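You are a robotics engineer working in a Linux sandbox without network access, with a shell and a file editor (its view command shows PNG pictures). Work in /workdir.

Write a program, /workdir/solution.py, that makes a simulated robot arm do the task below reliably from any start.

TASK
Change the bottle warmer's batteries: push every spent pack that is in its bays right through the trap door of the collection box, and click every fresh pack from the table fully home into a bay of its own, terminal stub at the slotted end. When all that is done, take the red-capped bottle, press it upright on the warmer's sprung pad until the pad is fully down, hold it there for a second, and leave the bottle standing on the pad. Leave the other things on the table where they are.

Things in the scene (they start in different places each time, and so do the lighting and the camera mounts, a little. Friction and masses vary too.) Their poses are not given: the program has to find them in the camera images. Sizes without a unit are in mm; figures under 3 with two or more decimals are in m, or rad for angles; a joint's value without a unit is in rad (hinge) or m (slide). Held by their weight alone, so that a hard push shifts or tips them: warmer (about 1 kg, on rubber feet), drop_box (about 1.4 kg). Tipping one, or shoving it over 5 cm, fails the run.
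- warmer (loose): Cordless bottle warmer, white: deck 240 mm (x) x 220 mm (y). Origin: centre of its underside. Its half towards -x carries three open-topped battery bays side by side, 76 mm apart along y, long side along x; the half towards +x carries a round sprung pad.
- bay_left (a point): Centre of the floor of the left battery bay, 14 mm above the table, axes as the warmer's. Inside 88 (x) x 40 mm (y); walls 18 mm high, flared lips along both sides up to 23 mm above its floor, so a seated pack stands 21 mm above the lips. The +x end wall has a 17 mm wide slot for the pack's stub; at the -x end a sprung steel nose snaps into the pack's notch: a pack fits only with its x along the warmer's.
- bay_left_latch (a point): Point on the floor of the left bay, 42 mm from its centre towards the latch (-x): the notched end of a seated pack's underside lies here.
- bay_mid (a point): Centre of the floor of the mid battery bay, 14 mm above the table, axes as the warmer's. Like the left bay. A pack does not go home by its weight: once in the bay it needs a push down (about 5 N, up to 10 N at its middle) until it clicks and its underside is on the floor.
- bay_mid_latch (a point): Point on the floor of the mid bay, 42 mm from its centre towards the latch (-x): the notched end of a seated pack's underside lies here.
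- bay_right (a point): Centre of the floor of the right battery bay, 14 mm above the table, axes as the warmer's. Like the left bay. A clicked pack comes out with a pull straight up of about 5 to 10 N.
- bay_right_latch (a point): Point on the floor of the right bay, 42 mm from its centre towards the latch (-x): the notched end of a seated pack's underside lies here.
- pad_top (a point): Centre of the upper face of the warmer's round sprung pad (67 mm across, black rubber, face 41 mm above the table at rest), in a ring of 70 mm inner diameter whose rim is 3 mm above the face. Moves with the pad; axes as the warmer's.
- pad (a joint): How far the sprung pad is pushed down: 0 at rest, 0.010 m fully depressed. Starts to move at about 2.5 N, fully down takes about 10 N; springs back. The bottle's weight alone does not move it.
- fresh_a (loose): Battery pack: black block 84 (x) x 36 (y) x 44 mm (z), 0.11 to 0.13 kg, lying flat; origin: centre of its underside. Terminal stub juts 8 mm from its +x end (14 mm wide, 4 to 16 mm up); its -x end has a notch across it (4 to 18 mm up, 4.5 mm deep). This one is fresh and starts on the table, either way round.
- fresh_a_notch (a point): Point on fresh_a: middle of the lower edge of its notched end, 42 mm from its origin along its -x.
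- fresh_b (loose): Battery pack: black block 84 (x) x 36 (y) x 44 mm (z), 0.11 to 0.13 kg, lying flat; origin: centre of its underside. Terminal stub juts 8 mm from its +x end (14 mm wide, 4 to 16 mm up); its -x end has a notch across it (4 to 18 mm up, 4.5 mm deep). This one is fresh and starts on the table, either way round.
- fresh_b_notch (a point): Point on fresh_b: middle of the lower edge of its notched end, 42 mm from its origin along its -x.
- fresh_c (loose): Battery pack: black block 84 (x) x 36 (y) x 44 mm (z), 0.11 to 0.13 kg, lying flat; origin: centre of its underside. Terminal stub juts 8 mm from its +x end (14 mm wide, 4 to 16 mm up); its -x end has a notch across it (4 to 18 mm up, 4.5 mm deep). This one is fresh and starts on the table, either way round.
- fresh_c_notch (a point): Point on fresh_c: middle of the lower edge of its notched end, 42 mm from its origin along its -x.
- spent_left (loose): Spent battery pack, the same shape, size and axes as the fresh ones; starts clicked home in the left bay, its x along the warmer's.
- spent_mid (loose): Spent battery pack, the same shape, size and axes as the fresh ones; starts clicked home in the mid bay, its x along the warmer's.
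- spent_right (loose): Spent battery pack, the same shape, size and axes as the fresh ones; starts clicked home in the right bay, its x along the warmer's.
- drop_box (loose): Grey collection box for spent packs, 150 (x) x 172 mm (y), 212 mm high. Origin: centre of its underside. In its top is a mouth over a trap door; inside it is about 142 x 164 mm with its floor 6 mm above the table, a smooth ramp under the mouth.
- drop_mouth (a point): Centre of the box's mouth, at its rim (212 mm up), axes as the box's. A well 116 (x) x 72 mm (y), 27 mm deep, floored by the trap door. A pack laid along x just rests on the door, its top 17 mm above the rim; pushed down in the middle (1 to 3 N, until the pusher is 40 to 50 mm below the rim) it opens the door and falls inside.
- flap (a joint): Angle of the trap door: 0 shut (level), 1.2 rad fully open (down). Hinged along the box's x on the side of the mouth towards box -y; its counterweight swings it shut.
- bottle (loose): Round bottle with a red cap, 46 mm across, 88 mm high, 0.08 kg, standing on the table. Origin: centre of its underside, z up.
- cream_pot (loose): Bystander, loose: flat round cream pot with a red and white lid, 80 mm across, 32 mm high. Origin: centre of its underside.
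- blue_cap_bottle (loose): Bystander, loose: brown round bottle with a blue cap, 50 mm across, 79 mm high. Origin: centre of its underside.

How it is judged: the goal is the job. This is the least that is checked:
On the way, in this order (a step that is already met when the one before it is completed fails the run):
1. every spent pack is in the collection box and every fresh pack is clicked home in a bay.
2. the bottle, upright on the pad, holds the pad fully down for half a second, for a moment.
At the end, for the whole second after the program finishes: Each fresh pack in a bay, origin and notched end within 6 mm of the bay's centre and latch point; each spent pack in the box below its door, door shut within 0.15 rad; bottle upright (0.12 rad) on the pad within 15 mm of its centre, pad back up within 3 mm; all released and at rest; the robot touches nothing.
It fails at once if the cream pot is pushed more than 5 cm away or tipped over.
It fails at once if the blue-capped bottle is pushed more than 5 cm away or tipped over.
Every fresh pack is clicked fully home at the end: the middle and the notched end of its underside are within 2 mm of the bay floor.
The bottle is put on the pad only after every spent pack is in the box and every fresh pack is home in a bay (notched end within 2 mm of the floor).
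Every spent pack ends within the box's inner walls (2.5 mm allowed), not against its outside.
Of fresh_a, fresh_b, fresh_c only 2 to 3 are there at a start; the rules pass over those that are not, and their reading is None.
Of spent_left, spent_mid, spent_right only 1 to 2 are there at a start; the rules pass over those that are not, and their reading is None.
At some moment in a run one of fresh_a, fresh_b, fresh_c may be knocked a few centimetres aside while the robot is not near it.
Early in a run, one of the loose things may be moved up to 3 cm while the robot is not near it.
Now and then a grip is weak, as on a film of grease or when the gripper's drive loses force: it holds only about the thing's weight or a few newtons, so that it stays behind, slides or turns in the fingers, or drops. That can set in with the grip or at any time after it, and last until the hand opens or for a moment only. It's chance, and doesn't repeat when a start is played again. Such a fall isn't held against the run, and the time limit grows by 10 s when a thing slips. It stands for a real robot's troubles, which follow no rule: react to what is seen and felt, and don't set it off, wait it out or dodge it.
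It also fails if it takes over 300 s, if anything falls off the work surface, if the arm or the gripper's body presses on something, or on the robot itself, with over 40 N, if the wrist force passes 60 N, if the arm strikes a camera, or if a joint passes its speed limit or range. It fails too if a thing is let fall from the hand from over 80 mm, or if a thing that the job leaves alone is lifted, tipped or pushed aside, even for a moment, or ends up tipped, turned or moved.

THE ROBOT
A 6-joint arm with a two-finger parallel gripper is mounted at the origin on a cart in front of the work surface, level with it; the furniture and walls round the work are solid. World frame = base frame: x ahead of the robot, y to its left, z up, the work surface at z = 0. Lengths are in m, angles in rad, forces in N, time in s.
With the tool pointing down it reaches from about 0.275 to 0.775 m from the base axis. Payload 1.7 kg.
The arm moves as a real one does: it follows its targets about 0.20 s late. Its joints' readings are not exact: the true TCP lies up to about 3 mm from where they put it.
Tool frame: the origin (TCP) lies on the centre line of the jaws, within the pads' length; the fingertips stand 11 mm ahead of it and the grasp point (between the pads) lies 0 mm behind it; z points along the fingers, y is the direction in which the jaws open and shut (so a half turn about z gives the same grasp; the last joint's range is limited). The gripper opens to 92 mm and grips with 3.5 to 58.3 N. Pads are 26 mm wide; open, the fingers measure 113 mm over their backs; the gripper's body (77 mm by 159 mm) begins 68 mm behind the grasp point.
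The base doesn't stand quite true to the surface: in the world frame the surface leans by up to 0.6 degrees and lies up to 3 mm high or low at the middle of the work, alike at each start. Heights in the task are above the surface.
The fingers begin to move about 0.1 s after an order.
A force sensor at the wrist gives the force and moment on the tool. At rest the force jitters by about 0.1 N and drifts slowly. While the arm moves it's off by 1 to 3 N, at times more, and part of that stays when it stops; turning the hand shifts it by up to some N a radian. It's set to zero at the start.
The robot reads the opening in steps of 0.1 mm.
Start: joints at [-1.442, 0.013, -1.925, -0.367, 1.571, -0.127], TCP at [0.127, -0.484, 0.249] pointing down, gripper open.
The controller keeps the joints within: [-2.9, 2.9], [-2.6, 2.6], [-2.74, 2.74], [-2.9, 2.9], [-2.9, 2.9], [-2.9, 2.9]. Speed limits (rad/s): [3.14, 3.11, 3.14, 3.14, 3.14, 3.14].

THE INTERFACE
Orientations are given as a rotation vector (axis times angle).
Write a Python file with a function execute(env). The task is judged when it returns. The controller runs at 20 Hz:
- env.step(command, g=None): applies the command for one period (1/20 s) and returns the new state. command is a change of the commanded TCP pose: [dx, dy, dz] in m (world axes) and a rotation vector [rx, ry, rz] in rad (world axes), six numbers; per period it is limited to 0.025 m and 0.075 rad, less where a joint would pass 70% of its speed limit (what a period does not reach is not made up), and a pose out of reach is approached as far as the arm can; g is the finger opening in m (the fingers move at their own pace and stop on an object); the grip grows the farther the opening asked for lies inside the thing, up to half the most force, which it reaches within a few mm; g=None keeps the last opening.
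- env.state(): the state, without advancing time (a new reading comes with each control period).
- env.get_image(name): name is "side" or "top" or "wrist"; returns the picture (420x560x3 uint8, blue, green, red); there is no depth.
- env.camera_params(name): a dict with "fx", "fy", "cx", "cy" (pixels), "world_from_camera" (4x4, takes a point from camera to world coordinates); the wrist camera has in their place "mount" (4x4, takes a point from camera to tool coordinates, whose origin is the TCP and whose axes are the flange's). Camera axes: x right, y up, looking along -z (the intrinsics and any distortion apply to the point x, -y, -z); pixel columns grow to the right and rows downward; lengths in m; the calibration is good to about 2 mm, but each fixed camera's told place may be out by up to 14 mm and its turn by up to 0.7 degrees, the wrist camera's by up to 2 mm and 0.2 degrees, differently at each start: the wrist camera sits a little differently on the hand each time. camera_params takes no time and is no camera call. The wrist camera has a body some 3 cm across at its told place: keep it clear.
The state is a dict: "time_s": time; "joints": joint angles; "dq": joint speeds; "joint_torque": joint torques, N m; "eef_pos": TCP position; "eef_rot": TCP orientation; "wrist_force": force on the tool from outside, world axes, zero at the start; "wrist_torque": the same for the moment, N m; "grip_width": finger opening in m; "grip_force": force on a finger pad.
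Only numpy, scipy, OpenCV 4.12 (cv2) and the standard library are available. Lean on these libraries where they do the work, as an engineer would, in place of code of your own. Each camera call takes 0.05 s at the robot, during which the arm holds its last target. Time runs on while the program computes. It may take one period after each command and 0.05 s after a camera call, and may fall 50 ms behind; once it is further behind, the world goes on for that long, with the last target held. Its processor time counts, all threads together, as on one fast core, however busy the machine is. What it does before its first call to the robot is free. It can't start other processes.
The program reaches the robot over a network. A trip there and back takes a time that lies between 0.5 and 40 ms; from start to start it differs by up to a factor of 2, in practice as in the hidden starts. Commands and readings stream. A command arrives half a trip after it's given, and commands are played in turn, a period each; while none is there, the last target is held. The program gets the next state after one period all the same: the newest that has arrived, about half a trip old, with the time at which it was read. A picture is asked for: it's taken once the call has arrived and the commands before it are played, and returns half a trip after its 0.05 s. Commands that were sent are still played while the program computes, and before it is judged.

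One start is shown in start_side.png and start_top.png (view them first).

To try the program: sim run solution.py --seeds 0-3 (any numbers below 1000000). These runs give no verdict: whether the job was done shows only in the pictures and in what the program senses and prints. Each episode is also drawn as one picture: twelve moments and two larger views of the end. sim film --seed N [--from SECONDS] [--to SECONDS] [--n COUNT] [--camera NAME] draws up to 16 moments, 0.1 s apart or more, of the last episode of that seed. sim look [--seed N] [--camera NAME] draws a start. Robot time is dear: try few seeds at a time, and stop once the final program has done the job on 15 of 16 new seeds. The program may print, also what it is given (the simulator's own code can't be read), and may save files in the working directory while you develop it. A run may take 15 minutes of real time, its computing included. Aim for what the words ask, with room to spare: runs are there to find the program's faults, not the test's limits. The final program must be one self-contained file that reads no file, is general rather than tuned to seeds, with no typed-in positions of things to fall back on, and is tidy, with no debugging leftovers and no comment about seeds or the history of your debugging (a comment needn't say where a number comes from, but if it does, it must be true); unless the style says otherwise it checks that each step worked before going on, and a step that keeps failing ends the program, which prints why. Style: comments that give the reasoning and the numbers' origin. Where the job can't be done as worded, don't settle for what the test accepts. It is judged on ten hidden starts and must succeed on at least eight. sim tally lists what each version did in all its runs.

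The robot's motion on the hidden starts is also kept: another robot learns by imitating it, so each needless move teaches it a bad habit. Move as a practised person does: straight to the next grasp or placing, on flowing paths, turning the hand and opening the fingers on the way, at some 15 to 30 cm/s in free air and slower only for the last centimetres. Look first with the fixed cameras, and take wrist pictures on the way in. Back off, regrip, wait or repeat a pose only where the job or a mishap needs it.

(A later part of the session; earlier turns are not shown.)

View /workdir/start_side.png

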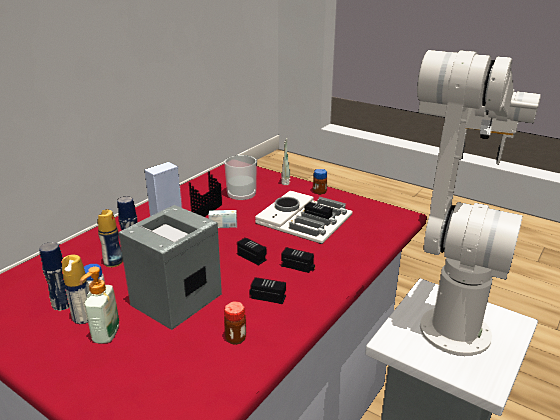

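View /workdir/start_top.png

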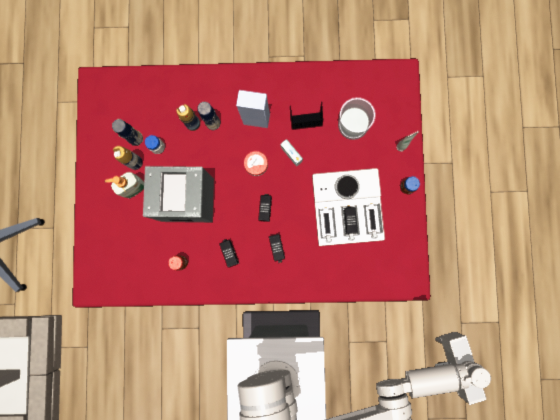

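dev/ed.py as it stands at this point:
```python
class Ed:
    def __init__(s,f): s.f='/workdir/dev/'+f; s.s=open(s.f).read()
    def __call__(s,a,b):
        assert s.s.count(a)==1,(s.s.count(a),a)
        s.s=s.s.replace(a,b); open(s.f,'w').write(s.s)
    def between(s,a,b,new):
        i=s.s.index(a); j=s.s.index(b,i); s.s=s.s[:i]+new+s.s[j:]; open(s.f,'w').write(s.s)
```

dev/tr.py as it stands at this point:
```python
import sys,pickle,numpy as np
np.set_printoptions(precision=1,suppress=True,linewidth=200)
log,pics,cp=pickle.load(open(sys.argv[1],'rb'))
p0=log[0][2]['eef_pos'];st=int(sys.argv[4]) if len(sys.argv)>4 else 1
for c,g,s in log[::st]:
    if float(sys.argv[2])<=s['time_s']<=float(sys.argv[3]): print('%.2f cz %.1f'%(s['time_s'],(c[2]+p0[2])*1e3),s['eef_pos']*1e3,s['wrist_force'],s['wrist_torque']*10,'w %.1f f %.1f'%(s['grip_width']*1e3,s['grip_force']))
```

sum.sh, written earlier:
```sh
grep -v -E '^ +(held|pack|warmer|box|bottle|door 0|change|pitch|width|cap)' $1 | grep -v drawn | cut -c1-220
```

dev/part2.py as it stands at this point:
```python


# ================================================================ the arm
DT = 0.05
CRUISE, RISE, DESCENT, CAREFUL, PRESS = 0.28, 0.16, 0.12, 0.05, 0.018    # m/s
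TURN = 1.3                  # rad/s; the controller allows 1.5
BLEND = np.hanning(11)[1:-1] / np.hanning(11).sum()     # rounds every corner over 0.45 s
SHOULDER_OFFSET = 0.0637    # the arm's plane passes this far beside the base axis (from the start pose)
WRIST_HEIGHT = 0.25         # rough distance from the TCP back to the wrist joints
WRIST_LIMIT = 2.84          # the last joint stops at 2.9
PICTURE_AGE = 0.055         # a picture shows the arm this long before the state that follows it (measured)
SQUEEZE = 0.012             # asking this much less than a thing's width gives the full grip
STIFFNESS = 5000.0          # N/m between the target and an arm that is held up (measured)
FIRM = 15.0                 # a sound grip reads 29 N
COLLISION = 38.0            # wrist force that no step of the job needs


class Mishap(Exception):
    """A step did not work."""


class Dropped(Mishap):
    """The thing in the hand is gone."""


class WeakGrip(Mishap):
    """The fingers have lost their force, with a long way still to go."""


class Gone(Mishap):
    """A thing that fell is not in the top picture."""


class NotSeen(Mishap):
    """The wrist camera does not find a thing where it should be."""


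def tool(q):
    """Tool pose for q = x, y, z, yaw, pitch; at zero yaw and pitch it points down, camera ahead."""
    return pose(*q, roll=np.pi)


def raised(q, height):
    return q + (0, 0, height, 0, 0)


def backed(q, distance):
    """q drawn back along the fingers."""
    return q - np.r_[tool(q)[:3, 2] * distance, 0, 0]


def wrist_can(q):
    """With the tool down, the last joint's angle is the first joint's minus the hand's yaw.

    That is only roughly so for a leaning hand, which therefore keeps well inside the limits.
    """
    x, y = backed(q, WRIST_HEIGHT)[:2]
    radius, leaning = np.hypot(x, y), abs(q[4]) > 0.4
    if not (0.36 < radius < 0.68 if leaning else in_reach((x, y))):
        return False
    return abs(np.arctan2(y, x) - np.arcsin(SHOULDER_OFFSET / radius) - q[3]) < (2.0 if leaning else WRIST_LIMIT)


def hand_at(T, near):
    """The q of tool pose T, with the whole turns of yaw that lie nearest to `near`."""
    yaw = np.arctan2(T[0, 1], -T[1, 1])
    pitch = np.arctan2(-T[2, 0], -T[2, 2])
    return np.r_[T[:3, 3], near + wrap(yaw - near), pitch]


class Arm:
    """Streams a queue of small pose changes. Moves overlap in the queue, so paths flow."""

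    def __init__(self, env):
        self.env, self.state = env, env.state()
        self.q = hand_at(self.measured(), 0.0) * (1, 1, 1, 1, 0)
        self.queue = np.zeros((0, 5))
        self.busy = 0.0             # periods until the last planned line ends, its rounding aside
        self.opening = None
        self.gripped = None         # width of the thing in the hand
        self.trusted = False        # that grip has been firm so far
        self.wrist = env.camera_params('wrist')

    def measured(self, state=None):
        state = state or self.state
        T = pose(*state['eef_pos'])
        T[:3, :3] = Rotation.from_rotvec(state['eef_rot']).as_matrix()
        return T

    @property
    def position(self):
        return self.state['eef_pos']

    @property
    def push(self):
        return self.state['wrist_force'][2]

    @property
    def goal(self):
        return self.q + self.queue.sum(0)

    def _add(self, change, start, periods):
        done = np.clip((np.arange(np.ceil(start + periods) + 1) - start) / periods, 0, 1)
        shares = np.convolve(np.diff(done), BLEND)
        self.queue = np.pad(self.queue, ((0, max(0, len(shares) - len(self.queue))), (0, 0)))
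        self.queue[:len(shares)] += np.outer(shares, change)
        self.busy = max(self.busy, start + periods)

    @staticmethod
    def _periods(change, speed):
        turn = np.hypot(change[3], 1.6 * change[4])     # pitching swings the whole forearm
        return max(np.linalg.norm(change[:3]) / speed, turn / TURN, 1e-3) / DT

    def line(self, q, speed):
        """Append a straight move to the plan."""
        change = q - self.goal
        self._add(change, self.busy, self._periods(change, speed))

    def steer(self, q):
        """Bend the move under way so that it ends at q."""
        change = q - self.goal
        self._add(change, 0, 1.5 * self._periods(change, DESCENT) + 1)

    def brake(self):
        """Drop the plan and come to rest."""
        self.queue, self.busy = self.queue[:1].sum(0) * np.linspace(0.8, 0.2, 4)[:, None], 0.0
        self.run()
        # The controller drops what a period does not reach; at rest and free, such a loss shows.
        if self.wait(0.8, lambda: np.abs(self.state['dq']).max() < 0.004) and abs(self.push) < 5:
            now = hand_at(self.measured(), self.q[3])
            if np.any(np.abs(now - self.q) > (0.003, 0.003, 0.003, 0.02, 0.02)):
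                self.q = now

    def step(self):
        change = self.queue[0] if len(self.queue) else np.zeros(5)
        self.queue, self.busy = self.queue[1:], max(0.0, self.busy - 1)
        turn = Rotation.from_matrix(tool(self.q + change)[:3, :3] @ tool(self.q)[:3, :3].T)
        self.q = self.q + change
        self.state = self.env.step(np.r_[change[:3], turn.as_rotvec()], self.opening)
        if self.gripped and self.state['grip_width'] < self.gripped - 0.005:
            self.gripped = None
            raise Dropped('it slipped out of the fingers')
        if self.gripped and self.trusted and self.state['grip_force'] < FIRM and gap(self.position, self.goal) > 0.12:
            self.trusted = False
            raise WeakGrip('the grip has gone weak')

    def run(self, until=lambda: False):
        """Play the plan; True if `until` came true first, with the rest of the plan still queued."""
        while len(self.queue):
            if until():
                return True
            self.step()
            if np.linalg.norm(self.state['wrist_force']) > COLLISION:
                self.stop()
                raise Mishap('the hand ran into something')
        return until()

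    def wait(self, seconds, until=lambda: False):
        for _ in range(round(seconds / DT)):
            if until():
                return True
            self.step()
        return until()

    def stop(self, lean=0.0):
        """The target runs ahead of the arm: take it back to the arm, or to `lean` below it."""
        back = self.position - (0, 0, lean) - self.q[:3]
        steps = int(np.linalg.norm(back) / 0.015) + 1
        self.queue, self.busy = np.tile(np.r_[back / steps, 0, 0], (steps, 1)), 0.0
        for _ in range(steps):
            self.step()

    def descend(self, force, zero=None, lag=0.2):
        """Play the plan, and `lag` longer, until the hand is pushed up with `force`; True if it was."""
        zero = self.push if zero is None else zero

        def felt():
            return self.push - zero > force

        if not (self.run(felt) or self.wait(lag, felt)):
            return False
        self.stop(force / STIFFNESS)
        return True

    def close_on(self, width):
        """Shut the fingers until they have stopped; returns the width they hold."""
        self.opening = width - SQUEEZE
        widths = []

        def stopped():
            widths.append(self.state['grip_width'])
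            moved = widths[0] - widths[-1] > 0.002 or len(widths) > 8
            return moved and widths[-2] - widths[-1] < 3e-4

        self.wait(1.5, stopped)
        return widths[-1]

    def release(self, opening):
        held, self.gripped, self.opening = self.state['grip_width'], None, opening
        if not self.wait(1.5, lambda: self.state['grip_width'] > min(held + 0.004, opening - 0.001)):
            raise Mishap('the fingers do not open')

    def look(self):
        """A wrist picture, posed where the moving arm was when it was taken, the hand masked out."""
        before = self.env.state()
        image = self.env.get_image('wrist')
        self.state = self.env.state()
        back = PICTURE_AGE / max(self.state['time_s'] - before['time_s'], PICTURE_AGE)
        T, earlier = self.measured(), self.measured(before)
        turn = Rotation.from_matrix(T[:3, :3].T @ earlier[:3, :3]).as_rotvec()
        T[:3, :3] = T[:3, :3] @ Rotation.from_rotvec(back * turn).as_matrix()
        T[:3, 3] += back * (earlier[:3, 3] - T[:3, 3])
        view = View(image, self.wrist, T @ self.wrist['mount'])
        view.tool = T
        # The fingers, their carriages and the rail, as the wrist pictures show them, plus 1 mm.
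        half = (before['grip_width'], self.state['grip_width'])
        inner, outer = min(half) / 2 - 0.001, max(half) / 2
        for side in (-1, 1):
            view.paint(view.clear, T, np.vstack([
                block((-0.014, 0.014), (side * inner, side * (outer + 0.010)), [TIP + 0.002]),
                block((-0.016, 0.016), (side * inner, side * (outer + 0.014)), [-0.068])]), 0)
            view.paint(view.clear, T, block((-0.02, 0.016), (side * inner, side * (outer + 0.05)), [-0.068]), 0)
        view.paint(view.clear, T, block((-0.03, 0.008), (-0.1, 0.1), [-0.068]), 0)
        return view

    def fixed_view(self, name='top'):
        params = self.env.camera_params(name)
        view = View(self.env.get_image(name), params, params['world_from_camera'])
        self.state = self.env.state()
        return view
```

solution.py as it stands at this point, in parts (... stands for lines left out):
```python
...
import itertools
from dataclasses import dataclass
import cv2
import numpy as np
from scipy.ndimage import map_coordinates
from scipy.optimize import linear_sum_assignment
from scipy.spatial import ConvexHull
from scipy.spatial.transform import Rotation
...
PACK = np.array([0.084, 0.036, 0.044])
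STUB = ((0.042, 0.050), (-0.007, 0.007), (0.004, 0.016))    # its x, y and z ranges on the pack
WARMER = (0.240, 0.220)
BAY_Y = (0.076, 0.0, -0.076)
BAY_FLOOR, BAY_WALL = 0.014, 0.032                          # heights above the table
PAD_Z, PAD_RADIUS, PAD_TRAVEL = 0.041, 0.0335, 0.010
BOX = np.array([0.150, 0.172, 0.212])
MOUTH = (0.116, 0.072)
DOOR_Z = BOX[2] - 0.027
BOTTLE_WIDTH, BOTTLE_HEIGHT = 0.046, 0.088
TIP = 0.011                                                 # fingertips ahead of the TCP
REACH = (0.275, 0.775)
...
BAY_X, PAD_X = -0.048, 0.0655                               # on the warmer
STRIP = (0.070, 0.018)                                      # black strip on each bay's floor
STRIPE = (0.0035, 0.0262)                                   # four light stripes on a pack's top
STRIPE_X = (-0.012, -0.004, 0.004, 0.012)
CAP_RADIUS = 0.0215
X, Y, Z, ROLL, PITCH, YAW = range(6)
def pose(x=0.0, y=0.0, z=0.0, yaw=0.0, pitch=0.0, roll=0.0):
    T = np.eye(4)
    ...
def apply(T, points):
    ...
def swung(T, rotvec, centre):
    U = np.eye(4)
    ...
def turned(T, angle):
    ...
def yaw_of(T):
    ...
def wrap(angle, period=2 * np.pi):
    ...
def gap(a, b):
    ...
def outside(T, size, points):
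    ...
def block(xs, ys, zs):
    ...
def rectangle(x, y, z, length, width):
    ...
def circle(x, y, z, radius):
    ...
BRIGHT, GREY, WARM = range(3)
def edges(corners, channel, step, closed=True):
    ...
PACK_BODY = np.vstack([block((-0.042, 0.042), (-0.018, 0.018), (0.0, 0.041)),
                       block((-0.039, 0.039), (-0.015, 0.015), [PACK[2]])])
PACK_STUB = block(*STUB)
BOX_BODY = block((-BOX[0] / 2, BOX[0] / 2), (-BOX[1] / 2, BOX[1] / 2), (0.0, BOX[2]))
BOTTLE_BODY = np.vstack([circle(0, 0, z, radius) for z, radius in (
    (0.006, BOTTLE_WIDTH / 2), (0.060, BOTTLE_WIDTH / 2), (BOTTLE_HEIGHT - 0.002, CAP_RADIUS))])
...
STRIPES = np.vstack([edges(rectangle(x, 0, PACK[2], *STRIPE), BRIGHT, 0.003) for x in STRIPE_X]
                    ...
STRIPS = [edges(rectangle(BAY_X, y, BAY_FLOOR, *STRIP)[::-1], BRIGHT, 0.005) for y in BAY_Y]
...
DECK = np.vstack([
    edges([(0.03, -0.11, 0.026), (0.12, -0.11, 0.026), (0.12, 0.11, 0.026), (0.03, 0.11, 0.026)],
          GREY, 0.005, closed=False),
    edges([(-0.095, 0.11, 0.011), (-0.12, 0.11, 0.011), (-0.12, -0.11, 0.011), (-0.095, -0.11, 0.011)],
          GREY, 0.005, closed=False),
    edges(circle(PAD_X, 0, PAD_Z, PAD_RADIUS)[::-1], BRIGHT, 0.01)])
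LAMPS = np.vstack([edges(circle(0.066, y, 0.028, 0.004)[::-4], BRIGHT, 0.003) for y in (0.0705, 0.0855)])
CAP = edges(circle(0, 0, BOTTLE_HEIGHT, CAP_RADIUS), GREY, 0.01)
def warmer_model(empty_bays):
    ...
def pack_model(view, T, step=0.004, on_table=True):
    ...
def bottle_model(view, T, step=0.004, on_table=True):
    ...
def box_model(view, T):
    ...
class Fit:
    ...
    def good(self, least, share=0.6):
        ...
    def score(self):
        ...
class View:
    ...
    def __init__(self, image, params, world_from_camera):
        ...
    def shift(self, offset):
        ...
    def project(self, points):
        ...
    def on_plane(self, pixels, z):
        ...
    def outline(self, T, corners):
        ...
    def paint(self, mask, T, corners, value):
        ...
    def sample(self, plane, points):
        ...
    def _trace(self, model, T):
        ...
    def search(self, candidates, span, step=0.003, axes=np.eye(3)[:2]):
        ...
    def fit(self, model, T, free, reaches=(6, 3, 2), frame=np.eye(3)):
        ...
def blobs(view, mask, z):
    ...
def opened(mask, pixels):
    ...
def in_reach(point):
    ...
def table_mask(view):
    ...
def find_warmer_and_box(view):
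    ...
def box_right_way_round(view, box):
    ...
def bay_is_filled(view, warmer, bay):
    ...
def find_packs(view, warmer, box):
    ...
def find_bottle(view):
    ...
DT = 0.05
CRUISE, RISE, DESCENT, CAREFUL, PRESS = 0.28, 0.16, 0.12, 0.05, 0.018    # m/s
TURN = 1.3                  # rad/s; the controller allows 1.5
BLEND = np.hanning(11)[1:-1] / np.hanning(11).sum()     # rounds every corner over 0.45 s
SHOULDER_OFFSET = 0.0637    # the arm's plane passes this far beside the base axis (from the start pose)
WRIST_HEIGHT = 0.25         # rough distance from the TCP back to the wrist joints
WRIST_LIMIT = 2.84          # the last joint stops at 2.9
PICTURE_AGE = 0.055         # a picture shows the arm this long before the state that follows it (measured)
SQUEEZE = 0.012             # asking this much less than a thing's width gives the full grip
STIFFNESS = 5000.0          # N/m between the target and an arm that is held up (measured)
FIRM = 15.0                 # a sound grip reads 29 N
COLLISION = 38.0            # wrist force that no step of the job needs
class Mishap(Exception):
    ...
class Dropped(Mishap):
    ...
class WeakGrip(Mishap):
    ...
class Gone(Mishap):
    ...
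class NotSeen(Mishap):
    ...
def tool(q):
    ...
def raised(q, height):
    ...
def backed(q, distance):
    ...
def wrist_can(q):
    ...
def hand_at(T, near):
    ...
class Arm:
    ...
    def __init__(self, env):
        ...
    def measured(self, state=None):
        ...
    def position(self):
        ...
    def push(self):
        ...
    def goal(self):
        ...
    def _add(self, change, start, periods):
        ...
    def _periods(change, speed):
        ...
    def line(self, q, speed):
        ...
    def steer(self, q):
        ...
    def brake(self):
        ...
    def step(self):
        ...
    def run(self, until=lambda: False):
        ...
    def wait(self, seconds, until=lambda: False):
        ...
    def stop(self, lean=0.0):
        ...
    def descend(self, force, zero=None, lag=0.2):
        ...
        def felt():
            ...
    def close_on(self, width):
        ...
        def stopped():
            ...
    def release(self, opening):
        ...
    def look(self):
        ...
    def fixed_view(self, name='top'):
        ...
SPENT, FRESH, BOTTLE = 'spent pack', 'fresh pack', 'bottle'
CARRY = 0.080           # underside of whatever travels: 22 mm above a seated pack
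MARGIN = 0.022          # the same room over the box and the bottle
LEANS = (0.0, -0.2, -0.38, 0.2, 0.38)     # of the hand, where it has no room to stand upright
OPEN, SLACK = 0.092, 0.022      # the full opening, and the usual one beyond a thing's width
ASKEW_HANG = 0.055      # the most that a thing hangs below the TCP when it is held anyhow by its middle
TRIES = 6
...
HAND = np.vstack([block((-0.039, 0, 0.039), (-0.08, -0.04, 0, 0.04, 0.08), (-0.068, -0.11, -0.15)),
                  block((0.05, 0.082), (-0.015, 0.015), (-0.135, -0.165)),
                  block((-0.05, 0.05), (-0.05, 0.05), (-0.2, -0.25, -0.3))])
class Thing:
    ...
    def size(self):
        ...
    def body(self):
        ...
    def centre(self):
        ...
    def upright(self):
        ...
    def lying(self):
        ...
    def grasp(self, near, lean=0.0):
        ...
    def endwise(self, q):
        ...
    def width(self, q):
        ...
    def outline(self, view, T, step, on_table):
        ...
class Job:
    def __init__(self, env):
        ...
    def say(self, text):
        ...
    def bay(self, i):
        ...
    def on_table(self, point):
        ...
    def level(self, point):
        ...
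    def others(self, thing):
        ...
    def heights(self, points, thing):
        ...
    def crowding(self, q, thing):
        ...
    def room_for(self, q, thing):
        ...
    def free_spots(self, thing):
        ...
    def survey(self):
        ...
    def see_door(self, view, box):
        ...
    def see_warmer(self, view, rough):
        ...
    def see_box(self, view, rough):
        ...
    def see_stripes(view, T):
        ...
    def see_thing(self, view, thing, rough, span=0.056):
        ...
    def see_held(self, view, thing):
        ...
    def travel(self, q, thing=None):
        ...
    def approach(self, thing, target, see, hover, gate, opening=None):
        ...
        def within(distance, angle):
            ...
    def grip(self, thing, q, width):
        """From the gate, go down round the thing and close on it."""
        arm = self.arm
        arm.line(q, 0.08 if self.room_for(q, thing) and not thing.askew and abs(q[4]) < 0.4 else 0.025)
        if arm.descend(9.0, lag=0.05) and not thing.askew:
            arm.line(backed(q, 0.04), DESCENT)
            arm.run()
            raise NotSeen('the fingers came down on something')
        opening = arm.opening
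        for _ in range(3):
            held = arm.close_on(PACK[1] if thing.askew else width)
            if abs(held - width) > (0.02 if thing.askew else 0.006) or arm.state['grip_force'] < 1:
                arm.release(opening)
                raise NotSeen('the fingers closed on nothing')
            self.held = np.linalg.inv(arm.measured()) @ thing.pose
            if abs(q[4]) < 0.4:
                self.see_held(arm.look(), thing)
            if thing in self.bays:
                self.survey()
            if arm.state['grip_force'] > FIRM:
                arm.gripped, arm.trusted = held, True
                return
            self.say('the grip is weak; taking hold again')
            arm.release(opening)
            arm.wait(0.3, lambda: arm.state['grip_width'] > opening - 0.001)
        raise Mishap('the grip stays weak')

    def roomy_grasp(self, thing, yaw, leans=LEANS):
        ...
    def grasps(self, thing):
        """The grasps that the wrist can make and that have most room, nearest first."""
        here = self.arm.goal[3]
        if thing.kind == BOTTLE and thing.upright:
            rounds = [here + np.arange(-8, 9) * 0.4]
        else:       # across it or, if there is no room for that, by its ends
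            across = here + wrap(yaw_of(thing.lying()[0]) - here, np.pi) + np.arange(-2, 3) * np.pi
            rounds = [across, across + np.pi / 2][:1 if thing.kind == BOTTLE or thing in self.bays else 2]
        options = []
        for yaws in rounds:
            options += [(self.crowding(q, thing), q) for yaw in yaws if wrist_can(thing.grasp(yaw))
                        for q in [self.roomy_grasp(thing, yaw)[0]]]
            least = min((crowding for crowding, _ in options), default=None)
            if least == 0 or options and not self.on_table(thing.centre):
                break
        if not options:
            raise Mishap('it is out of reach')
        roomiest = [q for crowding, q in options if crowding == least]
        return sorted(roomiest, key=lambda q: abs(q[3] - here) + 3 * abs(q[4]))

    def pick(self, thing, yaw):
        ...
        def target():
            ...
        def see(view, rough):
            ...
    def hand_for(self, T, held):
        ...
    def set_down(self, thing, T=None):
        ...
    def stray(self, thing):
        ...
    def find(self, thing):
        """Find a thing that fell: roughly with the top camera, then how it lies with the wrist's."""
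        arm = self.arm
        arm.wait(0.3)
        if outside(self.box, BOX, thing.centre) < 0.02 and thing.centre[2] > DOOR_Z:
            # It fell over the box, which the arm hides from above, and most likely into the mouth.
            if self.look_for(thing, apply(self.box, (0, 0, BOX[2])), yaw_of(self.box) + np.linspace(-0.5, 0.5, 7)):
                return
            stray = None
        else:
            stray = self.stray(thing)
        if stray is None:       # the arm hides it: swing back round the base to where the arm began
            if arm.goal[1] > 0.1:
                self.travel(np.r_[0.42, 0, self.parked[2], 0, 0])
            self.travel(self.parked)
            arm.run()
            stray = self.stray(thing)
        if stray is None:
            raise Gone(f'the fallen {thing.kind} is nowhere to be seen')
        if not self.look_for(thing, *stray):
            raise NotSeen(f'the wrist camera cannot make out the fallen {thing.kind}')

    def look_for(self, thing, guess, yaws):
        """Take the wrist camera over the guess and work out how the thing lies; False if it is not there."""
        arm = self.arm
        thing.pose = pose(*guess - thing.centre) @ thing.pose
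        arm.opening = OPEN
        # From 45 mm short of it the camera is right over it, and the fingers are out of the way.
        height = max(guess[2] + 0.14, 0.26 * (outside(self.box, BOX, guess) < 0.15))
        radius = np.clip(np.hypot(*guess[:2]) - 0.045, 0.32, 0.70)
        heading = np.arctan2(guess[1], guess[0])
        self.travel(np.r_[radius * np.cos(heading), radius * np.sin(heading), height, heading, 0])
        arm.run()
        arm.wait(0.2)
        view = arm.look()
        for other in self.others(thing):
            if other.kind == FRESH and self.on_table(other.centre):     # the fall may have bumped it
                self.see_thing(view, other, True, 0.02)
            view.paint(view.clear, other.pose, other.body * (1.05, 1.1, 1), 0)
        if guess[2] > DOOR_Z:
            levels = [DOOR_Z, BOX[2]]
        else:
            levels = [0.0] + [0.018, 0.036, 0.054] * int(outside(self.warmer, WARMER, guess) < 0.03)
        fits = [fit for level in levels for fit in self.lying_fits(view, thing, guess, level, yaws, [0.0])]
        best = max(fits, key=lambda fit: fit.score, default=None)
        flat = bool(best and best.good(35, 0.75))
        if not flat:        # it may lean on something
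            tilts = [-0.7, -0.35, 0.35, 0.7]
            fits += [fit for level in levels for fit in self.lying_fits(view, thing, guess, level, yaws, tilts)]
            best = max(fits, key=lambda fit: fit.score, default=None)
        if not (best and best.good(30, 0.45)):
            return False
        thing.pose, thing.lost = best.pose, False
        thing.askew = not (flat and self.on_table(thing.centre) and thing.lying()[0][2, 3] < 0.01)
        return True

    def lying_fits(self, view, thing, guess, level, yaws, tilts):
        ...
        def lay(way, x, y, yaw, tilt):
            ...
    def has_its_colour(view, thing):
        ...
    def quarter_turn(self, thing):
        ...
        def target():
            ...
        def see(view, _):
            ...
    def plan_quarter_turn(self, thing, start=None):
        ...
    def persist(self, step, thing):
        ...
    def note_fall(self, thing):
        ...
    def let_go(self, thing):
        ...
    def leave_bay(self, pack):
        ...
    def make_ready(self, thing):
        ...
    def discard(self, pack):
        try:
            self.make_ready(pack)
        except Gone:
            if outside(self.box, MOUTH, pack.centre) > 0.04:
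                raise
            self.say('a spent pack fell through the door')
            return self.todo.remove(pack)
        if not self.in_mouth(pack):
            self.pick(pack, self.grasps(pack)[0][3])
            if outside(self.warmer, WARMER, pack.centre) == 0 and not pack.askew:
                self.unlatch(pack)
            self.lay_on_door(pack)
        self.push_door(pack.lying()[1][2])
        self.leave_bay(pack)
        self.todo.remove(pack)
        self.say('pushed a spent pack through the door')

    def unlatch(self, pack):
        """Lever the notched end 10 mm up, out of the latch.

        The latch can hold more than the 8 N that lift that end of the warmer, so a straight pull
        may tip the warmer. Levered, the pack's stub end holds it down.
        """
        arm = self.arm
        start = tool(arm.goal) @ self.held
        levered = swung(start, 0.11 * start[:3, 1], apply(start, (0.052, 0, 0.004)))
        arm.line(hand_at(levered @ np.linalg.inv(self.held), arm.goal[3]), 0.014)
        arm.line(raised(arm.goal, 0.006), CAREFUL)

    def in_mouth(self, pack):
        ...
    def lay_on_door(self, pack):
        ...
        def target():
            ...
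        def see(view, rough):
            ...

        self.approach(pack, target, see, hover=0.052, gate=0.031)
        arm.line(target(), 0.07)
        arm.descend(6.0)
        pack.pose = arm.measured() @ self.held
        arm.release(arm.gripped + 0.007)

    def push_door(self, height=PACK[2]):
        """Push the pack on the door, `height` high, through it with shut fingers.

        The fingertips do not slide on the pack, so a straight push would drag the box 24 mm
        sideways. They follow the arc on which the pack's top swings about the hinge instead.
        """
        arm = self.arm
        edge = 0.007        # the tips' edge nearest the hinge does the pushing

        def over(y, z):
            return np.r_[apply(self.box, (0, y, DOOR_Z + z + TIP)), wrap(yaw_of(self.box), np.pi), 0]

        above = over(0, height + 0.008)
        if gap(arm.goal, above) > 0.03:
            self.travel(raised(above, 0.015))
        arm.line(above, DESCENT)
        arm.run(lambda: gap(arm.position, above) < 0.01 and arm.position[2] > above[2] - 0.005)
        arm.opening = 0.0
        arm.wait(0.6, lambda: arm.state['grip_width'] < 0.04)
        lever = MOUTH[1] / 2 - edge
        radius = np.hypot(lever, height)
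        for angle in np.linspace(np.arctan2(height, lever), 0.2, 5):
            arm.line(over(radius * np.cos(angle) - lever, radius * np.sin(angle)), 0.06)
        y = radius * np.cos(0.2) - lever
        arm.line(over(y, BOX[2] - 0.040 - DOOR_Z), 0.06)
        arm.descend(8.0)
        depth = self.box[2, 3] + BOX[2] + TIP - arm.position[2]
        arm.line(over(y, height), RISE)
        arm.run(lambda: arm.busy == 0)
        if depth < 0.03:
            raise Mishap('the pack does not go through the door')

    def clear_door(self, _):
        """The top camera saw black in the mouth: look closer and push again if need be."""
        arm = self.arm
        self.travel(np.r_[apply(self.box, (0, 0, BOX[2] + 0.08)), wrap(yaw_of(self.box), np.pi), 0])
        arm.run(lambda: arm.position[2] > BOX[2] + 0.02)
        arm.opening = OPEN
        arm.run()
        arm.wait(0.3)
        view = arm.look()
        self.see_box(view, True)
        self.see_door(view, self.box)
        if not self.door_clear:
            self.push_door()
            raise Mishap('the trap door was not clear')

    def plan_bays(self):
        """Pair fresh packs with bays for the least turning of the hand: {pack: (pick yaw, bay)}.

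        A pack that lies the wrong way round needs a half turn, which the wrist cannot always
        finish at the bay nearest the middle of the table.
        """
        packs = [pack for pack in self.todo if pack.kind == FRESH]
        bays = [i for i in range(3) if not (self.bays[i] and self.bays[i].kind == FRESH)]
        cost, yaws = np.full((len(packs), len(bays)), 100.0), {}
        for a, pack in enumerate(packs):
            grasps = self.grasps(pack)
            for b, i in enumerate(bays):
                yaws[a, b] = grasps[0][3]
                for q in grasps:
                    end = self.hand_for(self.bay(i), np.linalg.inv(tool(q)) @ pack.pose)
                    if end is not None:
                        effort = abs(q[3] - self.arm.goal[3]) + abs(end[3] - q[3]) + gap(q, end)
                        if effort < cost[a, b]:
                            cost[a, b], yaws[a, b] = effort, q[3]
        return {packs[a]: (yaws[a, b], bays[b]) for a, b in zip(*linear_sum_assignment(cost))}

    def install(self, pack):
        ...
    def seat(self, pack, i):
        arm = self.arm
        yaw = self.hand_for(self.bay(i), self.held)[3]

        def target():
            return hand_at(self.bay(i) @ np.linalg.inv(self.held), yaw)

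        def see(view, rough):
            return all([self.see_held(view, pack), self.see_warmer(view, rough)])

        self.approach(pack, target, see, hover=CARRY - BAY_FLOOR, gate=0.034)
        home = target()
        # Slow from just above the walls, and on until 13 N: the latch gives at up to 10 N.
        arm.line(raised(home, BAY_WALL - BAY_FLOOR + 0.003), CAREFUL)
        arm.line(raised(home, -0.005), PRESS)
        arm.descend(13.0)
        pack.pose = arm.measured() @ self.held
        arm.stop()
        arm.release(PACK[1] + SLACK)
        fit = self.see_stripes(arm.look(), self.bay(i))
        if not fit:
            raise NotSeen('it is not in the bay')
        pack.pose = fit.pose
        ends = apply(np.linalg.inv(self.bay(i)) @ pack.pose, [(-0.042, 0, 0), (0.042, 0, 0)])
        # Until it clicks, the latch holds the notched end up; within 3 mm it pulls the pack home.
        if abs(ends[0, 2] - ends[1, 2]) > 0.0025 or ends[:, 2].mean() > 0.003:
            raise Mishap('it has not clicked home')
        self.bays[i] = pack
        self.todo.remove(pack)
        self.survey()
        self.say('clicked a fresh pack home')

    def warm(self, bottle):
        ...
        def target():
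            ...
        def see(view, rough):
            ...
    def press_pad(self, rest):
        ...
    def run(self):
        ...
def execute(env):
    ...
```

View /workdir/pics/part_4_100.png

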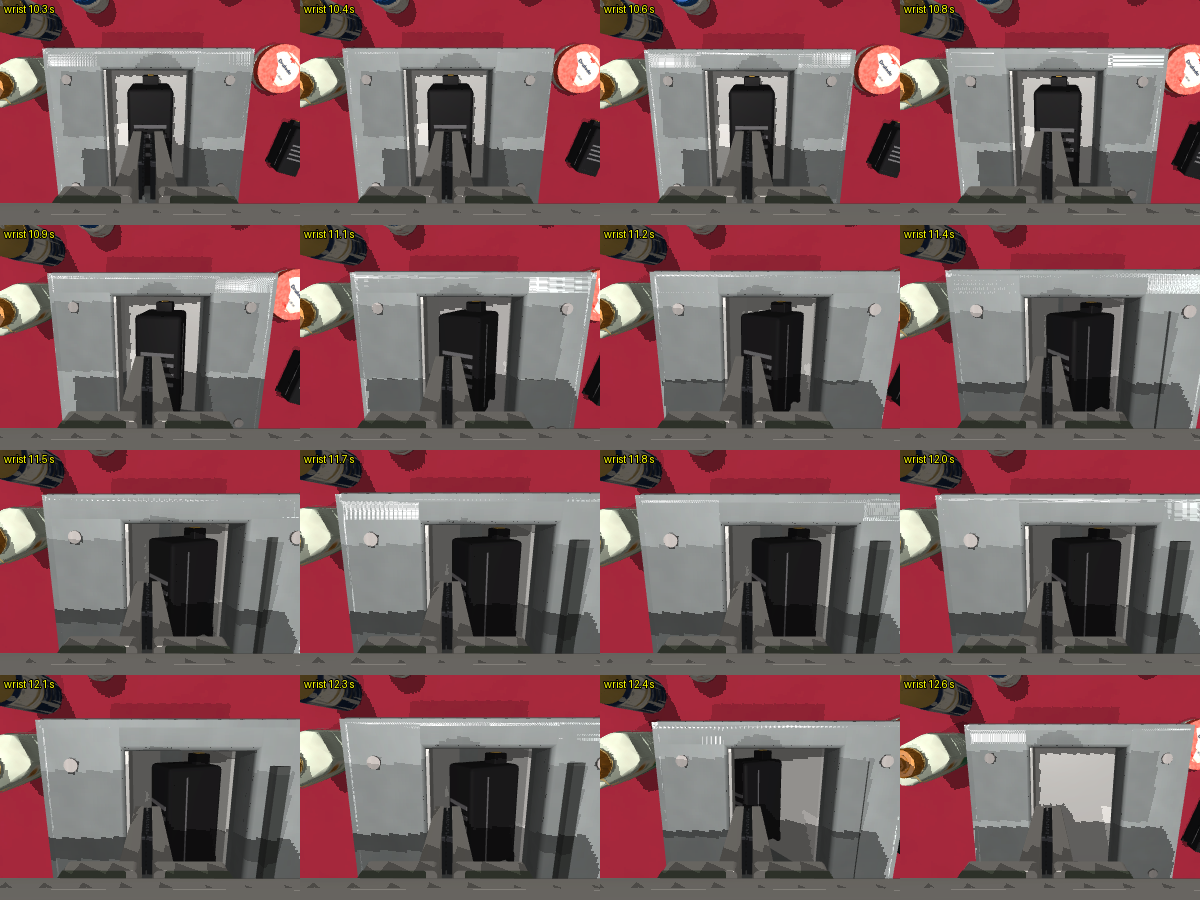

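```bash
cd /workdir/dev; cp part3.py part3_old.py; python3 - <<'E'
from ed import Ed
r=Ed('part3.py')
r.between('    def push_door(self','    def clear_door','''    def push_door(self, size=PACK):
        """Push the pack on the door, of this size as it lies, through it with shut fingers.

        The fingertips do not slide on the pack, so a straight push would drag the box 24 mm
        sideways. They follow the arc on which the pack swings about the hinge instead. On the
        pack's upper edge nearest the hinge, that arc keeps the fingers clear of the far rim.
        """
        arm = self.arm

        def over(y, z):
            """The q with the fingertips at y and z from the hinge."""
            return np.r_[apply(self.box, (0, y - MOUTH[1] / 2, DOOR_Z + z + TIP)), wrap(yaw_of(self.box), np.pi), 0]

        lever, height = (MOUTH[1] - size[1]) / 2 + EDGE, size[2]
        above = over(lever, height + 0.008)
        if gap(arm.goal, above) > 0.04:
            self.travel(raised(above, 0.015))
        arm.line(raised(above, -0.003) * (0, 0, 1, 0, 0) + arm.goal * (1, 1, 0, 1, 1), DESCENT)
        arm.line(above, DESCENT)
        arm.run(lambda: gap(arm.position, above) < 0.025 and arm.position[2] > above[2] - 0.005)
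        arm.opening = 0.0
        arm.wait(0.6, lambda: arm.state['grip_width'] < 0.04)
        radius = np.hypot(lever, height)
        for angle in np.arctan2(height, lever) - np.linspace(0, SWING, 5):
            arm.line(over(radius * np.cos(angle), radius * np.sin(angle)), 0.06)
        y = MOUTH[1] / 2 + YEND
        arm.line(over(y, BOX[2] - 0.047 - DOOR_Z), 0.06)
        arm.descend(8.0)
        depth = self.box[2, 3] + BOX[2] + TIP - arm.position[2]
        dbg('door depth',0,depth*1e3)
        arm.line(over(y, height), RISE)
        arm.run(lambda: arm.busy == 0)
        if depth < 0.03:
            raise Mishap('the pack does not go through the door')

''')
r("self.push_door(pack.lying()[1][2])","self.push_door(pack.lying()[1])")
E
mko(){ (cat part1.py part2.py part3.py rec.py; echo "NSP=$1; $3"; cat only.py) > ../$2; }
mko 1 tryA.py "EDGE,SWING,YEND=0.002,0.95,0.015"; mko 1 tryB.py "EDGE,SWING,YEND=0.005,0.9,0.016"; cd ..
(sim run tryA.py --seeds 100 > log1.txt 2>&1 & sim run tryB.py --seeds 102 > log2.txt 2>&1 ; wait); for i in 1 2; do sh dev/sum.sh log$i.txt; done; sim tally | tail -3; sim film --seed 100 --from 10.0 --to 12.8 --n 16 --camera wrist; python3 dev/tr.py $(grep -o '/workdir/data.*pkl' log1.txt) 9.6 12.8 2;  python3 dev/tr.py $(grep -o '/workdir/data.*pkl' log2.txt) 10.4 12.8 2
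```

```text
seed 100: ran (15.32 s, 0.19 s of it while the program computed)
  peaks (forces smoothed over 0.04 s; joint_speed as a share of its limit): {'wrist_N': 14.63, 'joint_speed': 0.21}
  printed:
      0.2 s  1 spent and 2 fresh packs
          door depth 0 45.992593941536406
     12.5 s  pushed a spent pack through the door
    /workdir/data/r_22552358.pkl
1 run
seed 102: ran (15.7 s, 0.3 s of it while the program computed)
  peaks (forces smoothed over 0.04 s; joint_speed as a share of its limit): {'wrist_N': 19.01, 'joint_speed': 0.22}
  printed:
      0.2 s  1 spent and 2 fresh packs
          door depth 0 45.99016875919776
     12.8 s  pushed a spent pack through the door
    /workdir/data/r_22551215.pkl
1 run
version 27, tryC.py: 1 runs, on seeds 103; peak wrist force 30 N, highest fall 65 mm, largest shift of a thing to be left alone 0 mm
version 28, tryB.py: 1 runs, on seeds 102; peak wrist force 19 N, highest fall 68 mm, largest shift of a thing to be left alone 0 mm
version 29, tryA.py: 1 runs, on seeds 100; peak wrist force 15 N, highest fall 60 mm, largest shift of a thing to be left alone 0 mm
picture: /workdir/pics/part_5_100.png
9.67 cz 241.9 [650.  278.8 226.1] [ 0.7  0.1 -0.6] [ 0.2 -0.3  0. ] w 42.8 f 0.0
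9.77 cz 244.7 [649.7 278.5 231.4] [-0.3  1.5 -0.7] [ 0.5 -0.1  0. ] w 42.8 f 0.0
9.87 cz 245.3 [650.4 274.9 239.2] [0.1 0.4 0.2] [ 0.3 -0.1 -0.1] w 42.8 f 0.0
9.97 cz 245.4 [651.5 269.8 244.7] [-0.   1.   0.6] [ 0.  -0.1  0. ] w 42.8 f 0.0
10.07 cz 245.4 [652.4 266.4 247.2] [-0.1  0.6  0.7] [ 0.1 -0.2 -0. ] w 39.8 f 0.0
10.17 cz 245.1 [652.2 264.9 246.7] [ 0.4  0.5 -0.5] [ 0.1 -0.2  0. ] w 18.2 f 0.0
10.27 cz 243.3 [651.9 264.3 245.8] [ 0.2  0.8 -0.2] [ 0.2 -0.1 -0. ] w 2.4 f 0.0
10.37 cz 239.7 [651.5 264.  244.8] [0.6 0.7 0.3] [ 0.2 -0.2  0. ] w 0.4 f 0.0
10.47 cz 235.6 [651.2 263.9 243.5] [0.3 0.4 0.2] [ 0.3 -0.1  0. ] w 0.4 f 0.0
10.57 cz 231.9 [651.8 264.1 242.7] [0.3 0.3 0.4] [ 0.2 -0.1  0. ] w 0.4 f 0.0
10.67 cz 228.1 [652.4 265.2 239.8] [ 0.7  0.5 -0.4] [-0.1 -0.3  0.1] w 0.4 f 0.0
10.77 cz 223.7 [652.  269.6 235.1] [-0.9  0.8  3.3] [1.2 0.9 0. ] w 0.4 f 1.3
10.87 cz 218.9 [651.2 275.1 230.4] [1.6 1.8 2.5] [ 2.3 -1.1  0. ] w 0.4 f 1.0
10.97 cz 213.7 [650.2 279.7 225.2] [0.3 2.  2.7] [ 2.6 -0.5  0. ] w 0.4 f 0.8
11.07 cz 208.2 [649.4 283.3 219.4] [0.1 0.3 0.7] [ 0.3 -0.2 -0. ] w 0.4 f 0.0
11.17 cz 202.4 [648.9 285.9 213.6] [ 0.3  0.6 -0.4] [ 0.2 -0.2  0. ] w 0.4 f 0.0
11.27 cz 196.6 [648.7 288.2 208.4] [ 0.4  1.5 -0.1] [ 0.2 -0.1 -0.1] w 0.4 f 0.0
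11.37 cz 190.6 [648.6 290.  203. ] [ 0.7  0.5 -0. ] [ 0.2 -0.2  0. ] w 0.4 f 0.0
11.47 cz 184.7 [648.5 291.2 197.3] [1.2 0.9 0.8] [ 0.1 -0.2 -0.1] w 0.4 f 0.0
11.57 cz 179.2 [648.5 292.2 191.6] [0.9 1.1 1.7] [-0.6  0.1  0.1] w 0.4 f 0.7
11.67 cz 175.3 [648.6 293.  186.2] [-0.5  1.1  0.5] [-0.3 -0.2  0. ] w 0.4 f 0.7
11.77 cz 173.7 [648.3 293.6 180.8] [0.7 0.9 1.1] [ 0.1 -0.4  0. ] w 0.4 f 0.6
11.87 cz 173.4 [648.  294.1 176.7] [0.  0.8 1.4] [ 0.2 -0.3  0.1] w 0.4 f 0.6
11.97 cz 173.4 [648.  294.3 174.8] [0.5 0.9 1.4] [ 0.4  0.  -0. ] w 0.4 f 0.6
12.07 cz 173.4 [648.1 294.5 174.4] [0.2 1.1 1.4] [0.4 0.3 0. ] w 0.4 f 0.6
12.17 cz 174.3 [648.2 294.5 174.4] [0.1 0.9 1.6] [0.4 0.4 0. ] w 0.4 f 0.6
12.27 cz 179.2 [648.2 294.5 174.3] [-0.   0.7  1.1] [0.4 0.3 0. ] w 0.4 f 0.6
12.37 cz 190.3 [647.9 294.5 174.1] [1.  1.4 0.9] [ 1.2 -0.9  0. ] w 0.4 f 0.6
12.47 cz 205.4 [646.5 294.  175.4] [ 0.   2.2 -0.4] [ 1.5 -0.2  0. ] w 0.4 f 0.5
12.57 cz 220.5 [647.  294.1 187. ] [ 0.8  2.1 -0.4] [0.9 0.4 0. ] w 0.4 f 0.5
12.67 cz 231.6 [648.  294.5 203.3] [ 0.5  1.8 -0.1] [ 0.2 -0.2  0.1] w 0.4 f 0.0
12.77 cz 236.5 [648.4 294.6 217.5] [ 0.8 -0.2 -1. ] [ 0.2 -0.2 -0.1] w 0.4 f 0.0
10.48 cz 243.1 [641.3 260.3 244.6] [-0.   0.2  0.1] [ 0.2 -0.2 -0.1] w 8.3 f 0.0
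10.58 cz 241.3 [641.  260.2 244. ] [0.3 0.  0. ] [ 0.2 -0.   0. ] w 1.1 f 0.0
10.68 cz 237.7 [640.5 260.  243.2] [-0.  -0.3  0.3] [ 0.2 -0.  -0.1] w 0.4 f 0.0
10.78 cz 233.4 [640.2 259.9 241.9] [ 0.3  0.1 -0.5] [ 0.2 -0.1  0. ] w 0.4 f 0.0
10.88 cz 229.5 [641.  260.1 241.2] [0.1 0.2 0.8] [ 0.1 -0.   0.1] w 0.4 f 0.0
10.98 cz 225.5 [641.8 261.1 237.8] [ 0.4 -0.6  0.8] [-0.1 -0.2 -0. ] w 0.4 f 0.0
11.08 cz 220.9 [641.9 265.4 233.1] [0.6 1.  2.5] [ 1.6 -1.   0.1] w 0.4 f 1.2
11.18 cz 216.0 [641.3 270.5 227.8] [-0.   2.   1.9] [ 2.  -0.3 -0. ] w 0.4 f 0.7
11.28 cz 210.7 [640.5 274.8 221.9] [-0.1  0.9 -0.3] [ 0.1 -0.1 -0. ] w 0.4 f 0.0
11.38 cz 205.1 [640.4 278.2 216.6] [-0.7  0.4  0.6] [-0.  -0.  -0.1] w 0.4 f 0.3
11.48 cz 199.3 [640.3 281.2 211.5] [-0.5  0.9  0.8] [ 0.2 -0.1 -0. ] w 0.4 f 0.0
11.58 cz 193.3 [640.2 283.4 206. ] [0.5 0.7 0.1] [ 0.2 -0.1  0. ] w 0.4 f 0.0
11.68 cz 187.4 [640.2 285.  200.3] [ 0.   0.  -0.1] [ 0.3 -0.1 -0. ] w 0.4 f 0.0
11.78 cz 181.5 [640.2 286.  194.5] [ 0.2 -0.2 -0. ] [ 0.2 -0.1  0. ] w 0.4 f 0.0
11.88 cz 176.2 [640.4 286.9 189.1] [-0.7  0.7  1.1] [-0.5 -0.  -0. ] w 0.4 f 0.7
11.98 cz 172.8 [640.5 287.6 183.5] [0.6 0.5 0.1] [-0.2 -0.1  0. ] w 0.4 f 0.7
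12.08 cz 171.5 [640.2 288.2 178. ] [-0.5  1.   1.3] [ 0.3 -0.2  0. ] w 0.4 f 0.6
12.18 cz 171.4 [640.  288.6 174.3] [ 0.1 -0.2  1.2] [ 0.4 -0.2  0. ] w 0.4 f 0.6
12.28 cz 171.4 [640.1 288.8 172.7] [-0.1  0.4  1.1] [ 0.5  0.  -0.1] w 0.4 f 0.5
12.38 cz 171.4 [640.2 288.9 172.4] [-0.2  0.1  1.2] [0.6 0.4 0. ] w 0.4 f 0.5
12.48 cz 172.2 [640.2 289.  172.3] [-0.   0.3  1.4] [0.5 0.3 0. ] w 0.4 f 0.5
12.58 cz 177.2 [640.2 289.  172.3] [-0.2  0.1  1.3] [ 0.5  0.3 -0.1] w 0.4 f 0.5
12.68 cz 188.2 [640.1 288.9 172.2] [0.2 0.7 1.4] [ 1.1 -0.9  0.1] w 0.4 f 0.6
12.78 cz 203.4 [638.5 288.4 172.9] [ 0.2 -0.6 -0.4] [ 1.4 -0.3  0.1] w 0.4 f 0.5
```

View /workdir/pics/part_5_100.png

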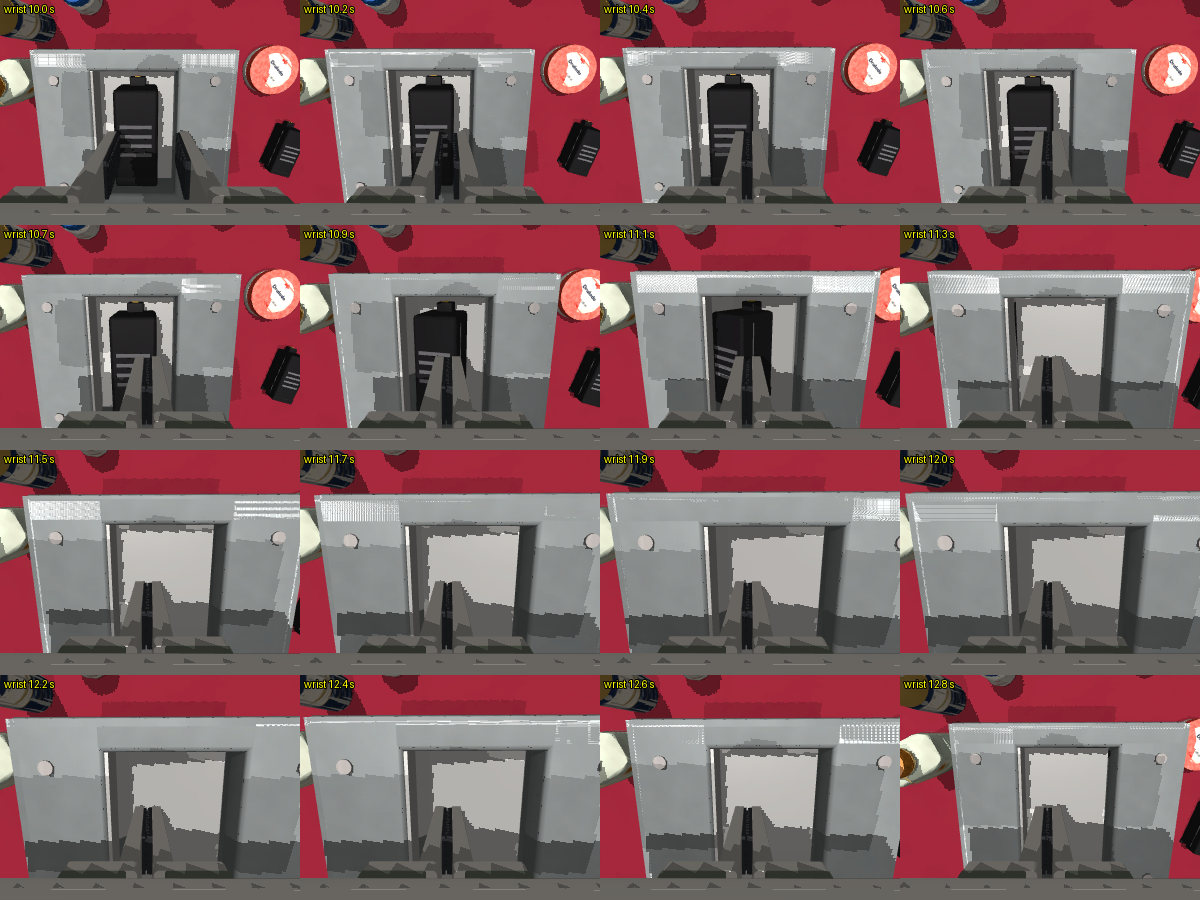

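```bash
cd /workdir/dev; python3 - <<'E'
from ed import Ed
r=Ed('part3.py')
r.between('    def push_door(self','    def plan_bays','''    def push_door(self, pack):
        """Push the pack on the door through it with shut fingers, down to 45 mm below the rim.

        The fingertips do not slide on the pack, so a straight push would drag the box 24 mm
        sideways. They follow the arc on which the pack swings about the hinge instead. They push on
        its upper edge nearest the hinge: on its middle they would pin it to the open door.
        """
        arm = self.arm

        def over(y, z):
            """The q with the fingertips at y and z from the hinge."""
            return np.r_[apply(self.box, (0, y - MOUTH[1] / 2, DOOR_Z + z + TIP)), wrap(yaw_of(self.box), np.pi), 0]

        _, (_, width, height) = pack.lying()
        middle = apply(np.linalg.inv(self.box), pack.centre)[1] + MOUTH[1] / 2
        lever = np.clip(middle - width / 2 + 0.003, 0.015, 0.036)       # the fingers are 21 mm thick
        above = over(lever, height + 0.008)
        if gap(arm.goal, above) > 0.03 or arm.goal[2] > above[2]:
            self.travel(raised(above, 0.015))
        else:       # they still stand on either side of the pack
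            arm.line(raised(arm.goal, above[2] - arm.goal[2] + 0.002), DESCENT)
        arm.line(above, DESCENT)
        arm.run(lambda: gap(arm.position, above) < 0.025 and arm.position[2] > above[2] - 0.005)
        arm.opening = 0.0
        arm.wait(0.6, lambda: arm.state['grip_width'] < 0.04)
        radius, farthest = np.hypot(lever, height), MOUTH[1] - 0.021    # the fingers' backs clear the rim by 7 mm
        for angle in np.arctan2(height, lever) - np.linspace(0, 0.95, 5):
            arm.line(over(min(radius * np.cos(angle), farthest), radius * np.sin(angle)), 0.07)
        arm.line(over(farthest, BOX[2] - 0.045 - DOOR_Z), 0.07)
        arm.descend(8.0, lag=0.0)
        reached = self.box[2, 3] + BOX[2] + TIP - arm.goal[2]
        dbg('door depth',0,reached*1e3)
        arm.line(over(farthest, height), RISE)
        arm.run(lambda: arm.busy == 0)
        if reached < 0.03:
            raise Mishap('the pack does not go through the door')

    def clear_door(self, pack):
        """The top camera saw black in the mouth: look closer and push again if need be."""
        arm = self.arm
        self.travel(np.r_[apply(self.box, (0, 0, BOX[2] + 0.08)), wrap(yaw_of(self.box), np.pi), 0])
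        arm.run(lambda: arm.position[2] > BOX[2] + 0.02)
        arm.opening = OPEN
        arm.run()
        arm.wait(0.3)
        view = arm.look()
        self.see_box(view, True)
        self.see_door(view, self.box)
        if not self.door_clear:
            self.look_in_mouth(pack)
            self.push_door(pack)
            raise Mishap('the trap door was not clear')

''')
r("self.push_door(pack.lying()[1])","self.push_door(pack)")
r('''            if self.look_for(thing, apply(self.box, (0, 0, BOX[2])), yaw_of(self.box) + np.linspace(-0.5, 0.5, 7)):
''','''            if self.look_in_mouth(thing):
''')
r('''    def look_for(self''','''    def look_in_mouth(self, thing):
        return self.look_for(thing, apply(self.box, (0, 0, BOX[2])), yaw_of(self.box) + np.linspace(-0.5, 0.5, 7))

    def look_for(self''')
r('''        if abs(ends[0, 2] - ends[1, 2]) > 0.0025 or ends[:, 2].mean() > 0.003:
''','''        notch, stub = ends[:, 2]
        if not -0.005 < notch - stub < 0.0025 or (notch + stub) / 2 > 0.003:
''')
r('''        options = []
        for yaws in rounds:
            options += [(self.crowding(q, thing), q) for yaw in yaws if wrist_can(thing.grasp(yaw))
''','''        options = []
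        for yaws in rounds:     # 0.1 rad to spare: the top camera tells a pack's yaw only to a few degrees
            options += [(self.crowding(q, thing), q) for yaw in yaws if wrist_can(thing.grasp(yaw), spare=0.1)
''')
r=Ed('part2.py')
r("def wrist_can(q):","def wrist_can(q, spare=0.0):")
r('''    return abs(np.arctan2(y, x) - np.arcsin(SHOULDER_OFFSET / radius) - q[3]) < (2.0 if leaning else WRIST_LIMIT)
''','''    angle = np.arctan2(y, x) - np.arcsin(SHOULDER_OFFSET / radius) - q[3]
    return abs(angle) + spare < (2.0 if leaning else WRIST_LIMIT)
''')
r('''        self.trusted = False        # that grip has been firm so far
''','''        self.weak = 0               # periods on end in which that grip has not been firm
''')
r('''        if self.gripped and self.trusted and self.state['grip_force'] < FIRM and gap(self.position, self.goal) > 0.12:
            self.trusted = False
''','''        self.weak = self.weak + 1 if self.gripped and self.state['grip_force'] < FIRM else 0
        if self.weak == 3 and gap(self.position, self.goal) > 0.12:     # a single low reading may be a jolt
''')
r=Ed('part3.py')
r("arm.gripped, arm.trusted = held, True","arm.gripped = held")
E
grep -n trusted part*.py; grep -n "def unlatch" -A14 part3.py
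```

```text
part3_old.py:387:                arm.gripped, arm.trusted = held, True
737:    def unlatch(self, pack):
738-        """Lever the notched end 10 mm up, out of the latch.
739-
740-        The latch can hold more than the 8 N that lift that end of the warmer, so a straight pull
741-        may tip the warmer. Levered, the pack's stub end holds it down.
742-        """
743-        arm = self.arm
744-        start = tool(arm.goal) @ self.held
745-        levered = swung(start, 0.11 * start[:3, 1], apply(start, (0.052, 0, 0.004)))
746-        arm.line(hand_at(levered @ np.linalg.inv(self.held), arm.goal[3]), 0.014)
747-        arm.line(raised(arm.goal, 0.006), CAREFUL)
748-
749-    def in_mouth(self, pack):
750-        return outside(self.box, (0.04, 0.036), pack.centre) == 0 and pack.centre[2] < BOX[2] + 0.012
751-
```

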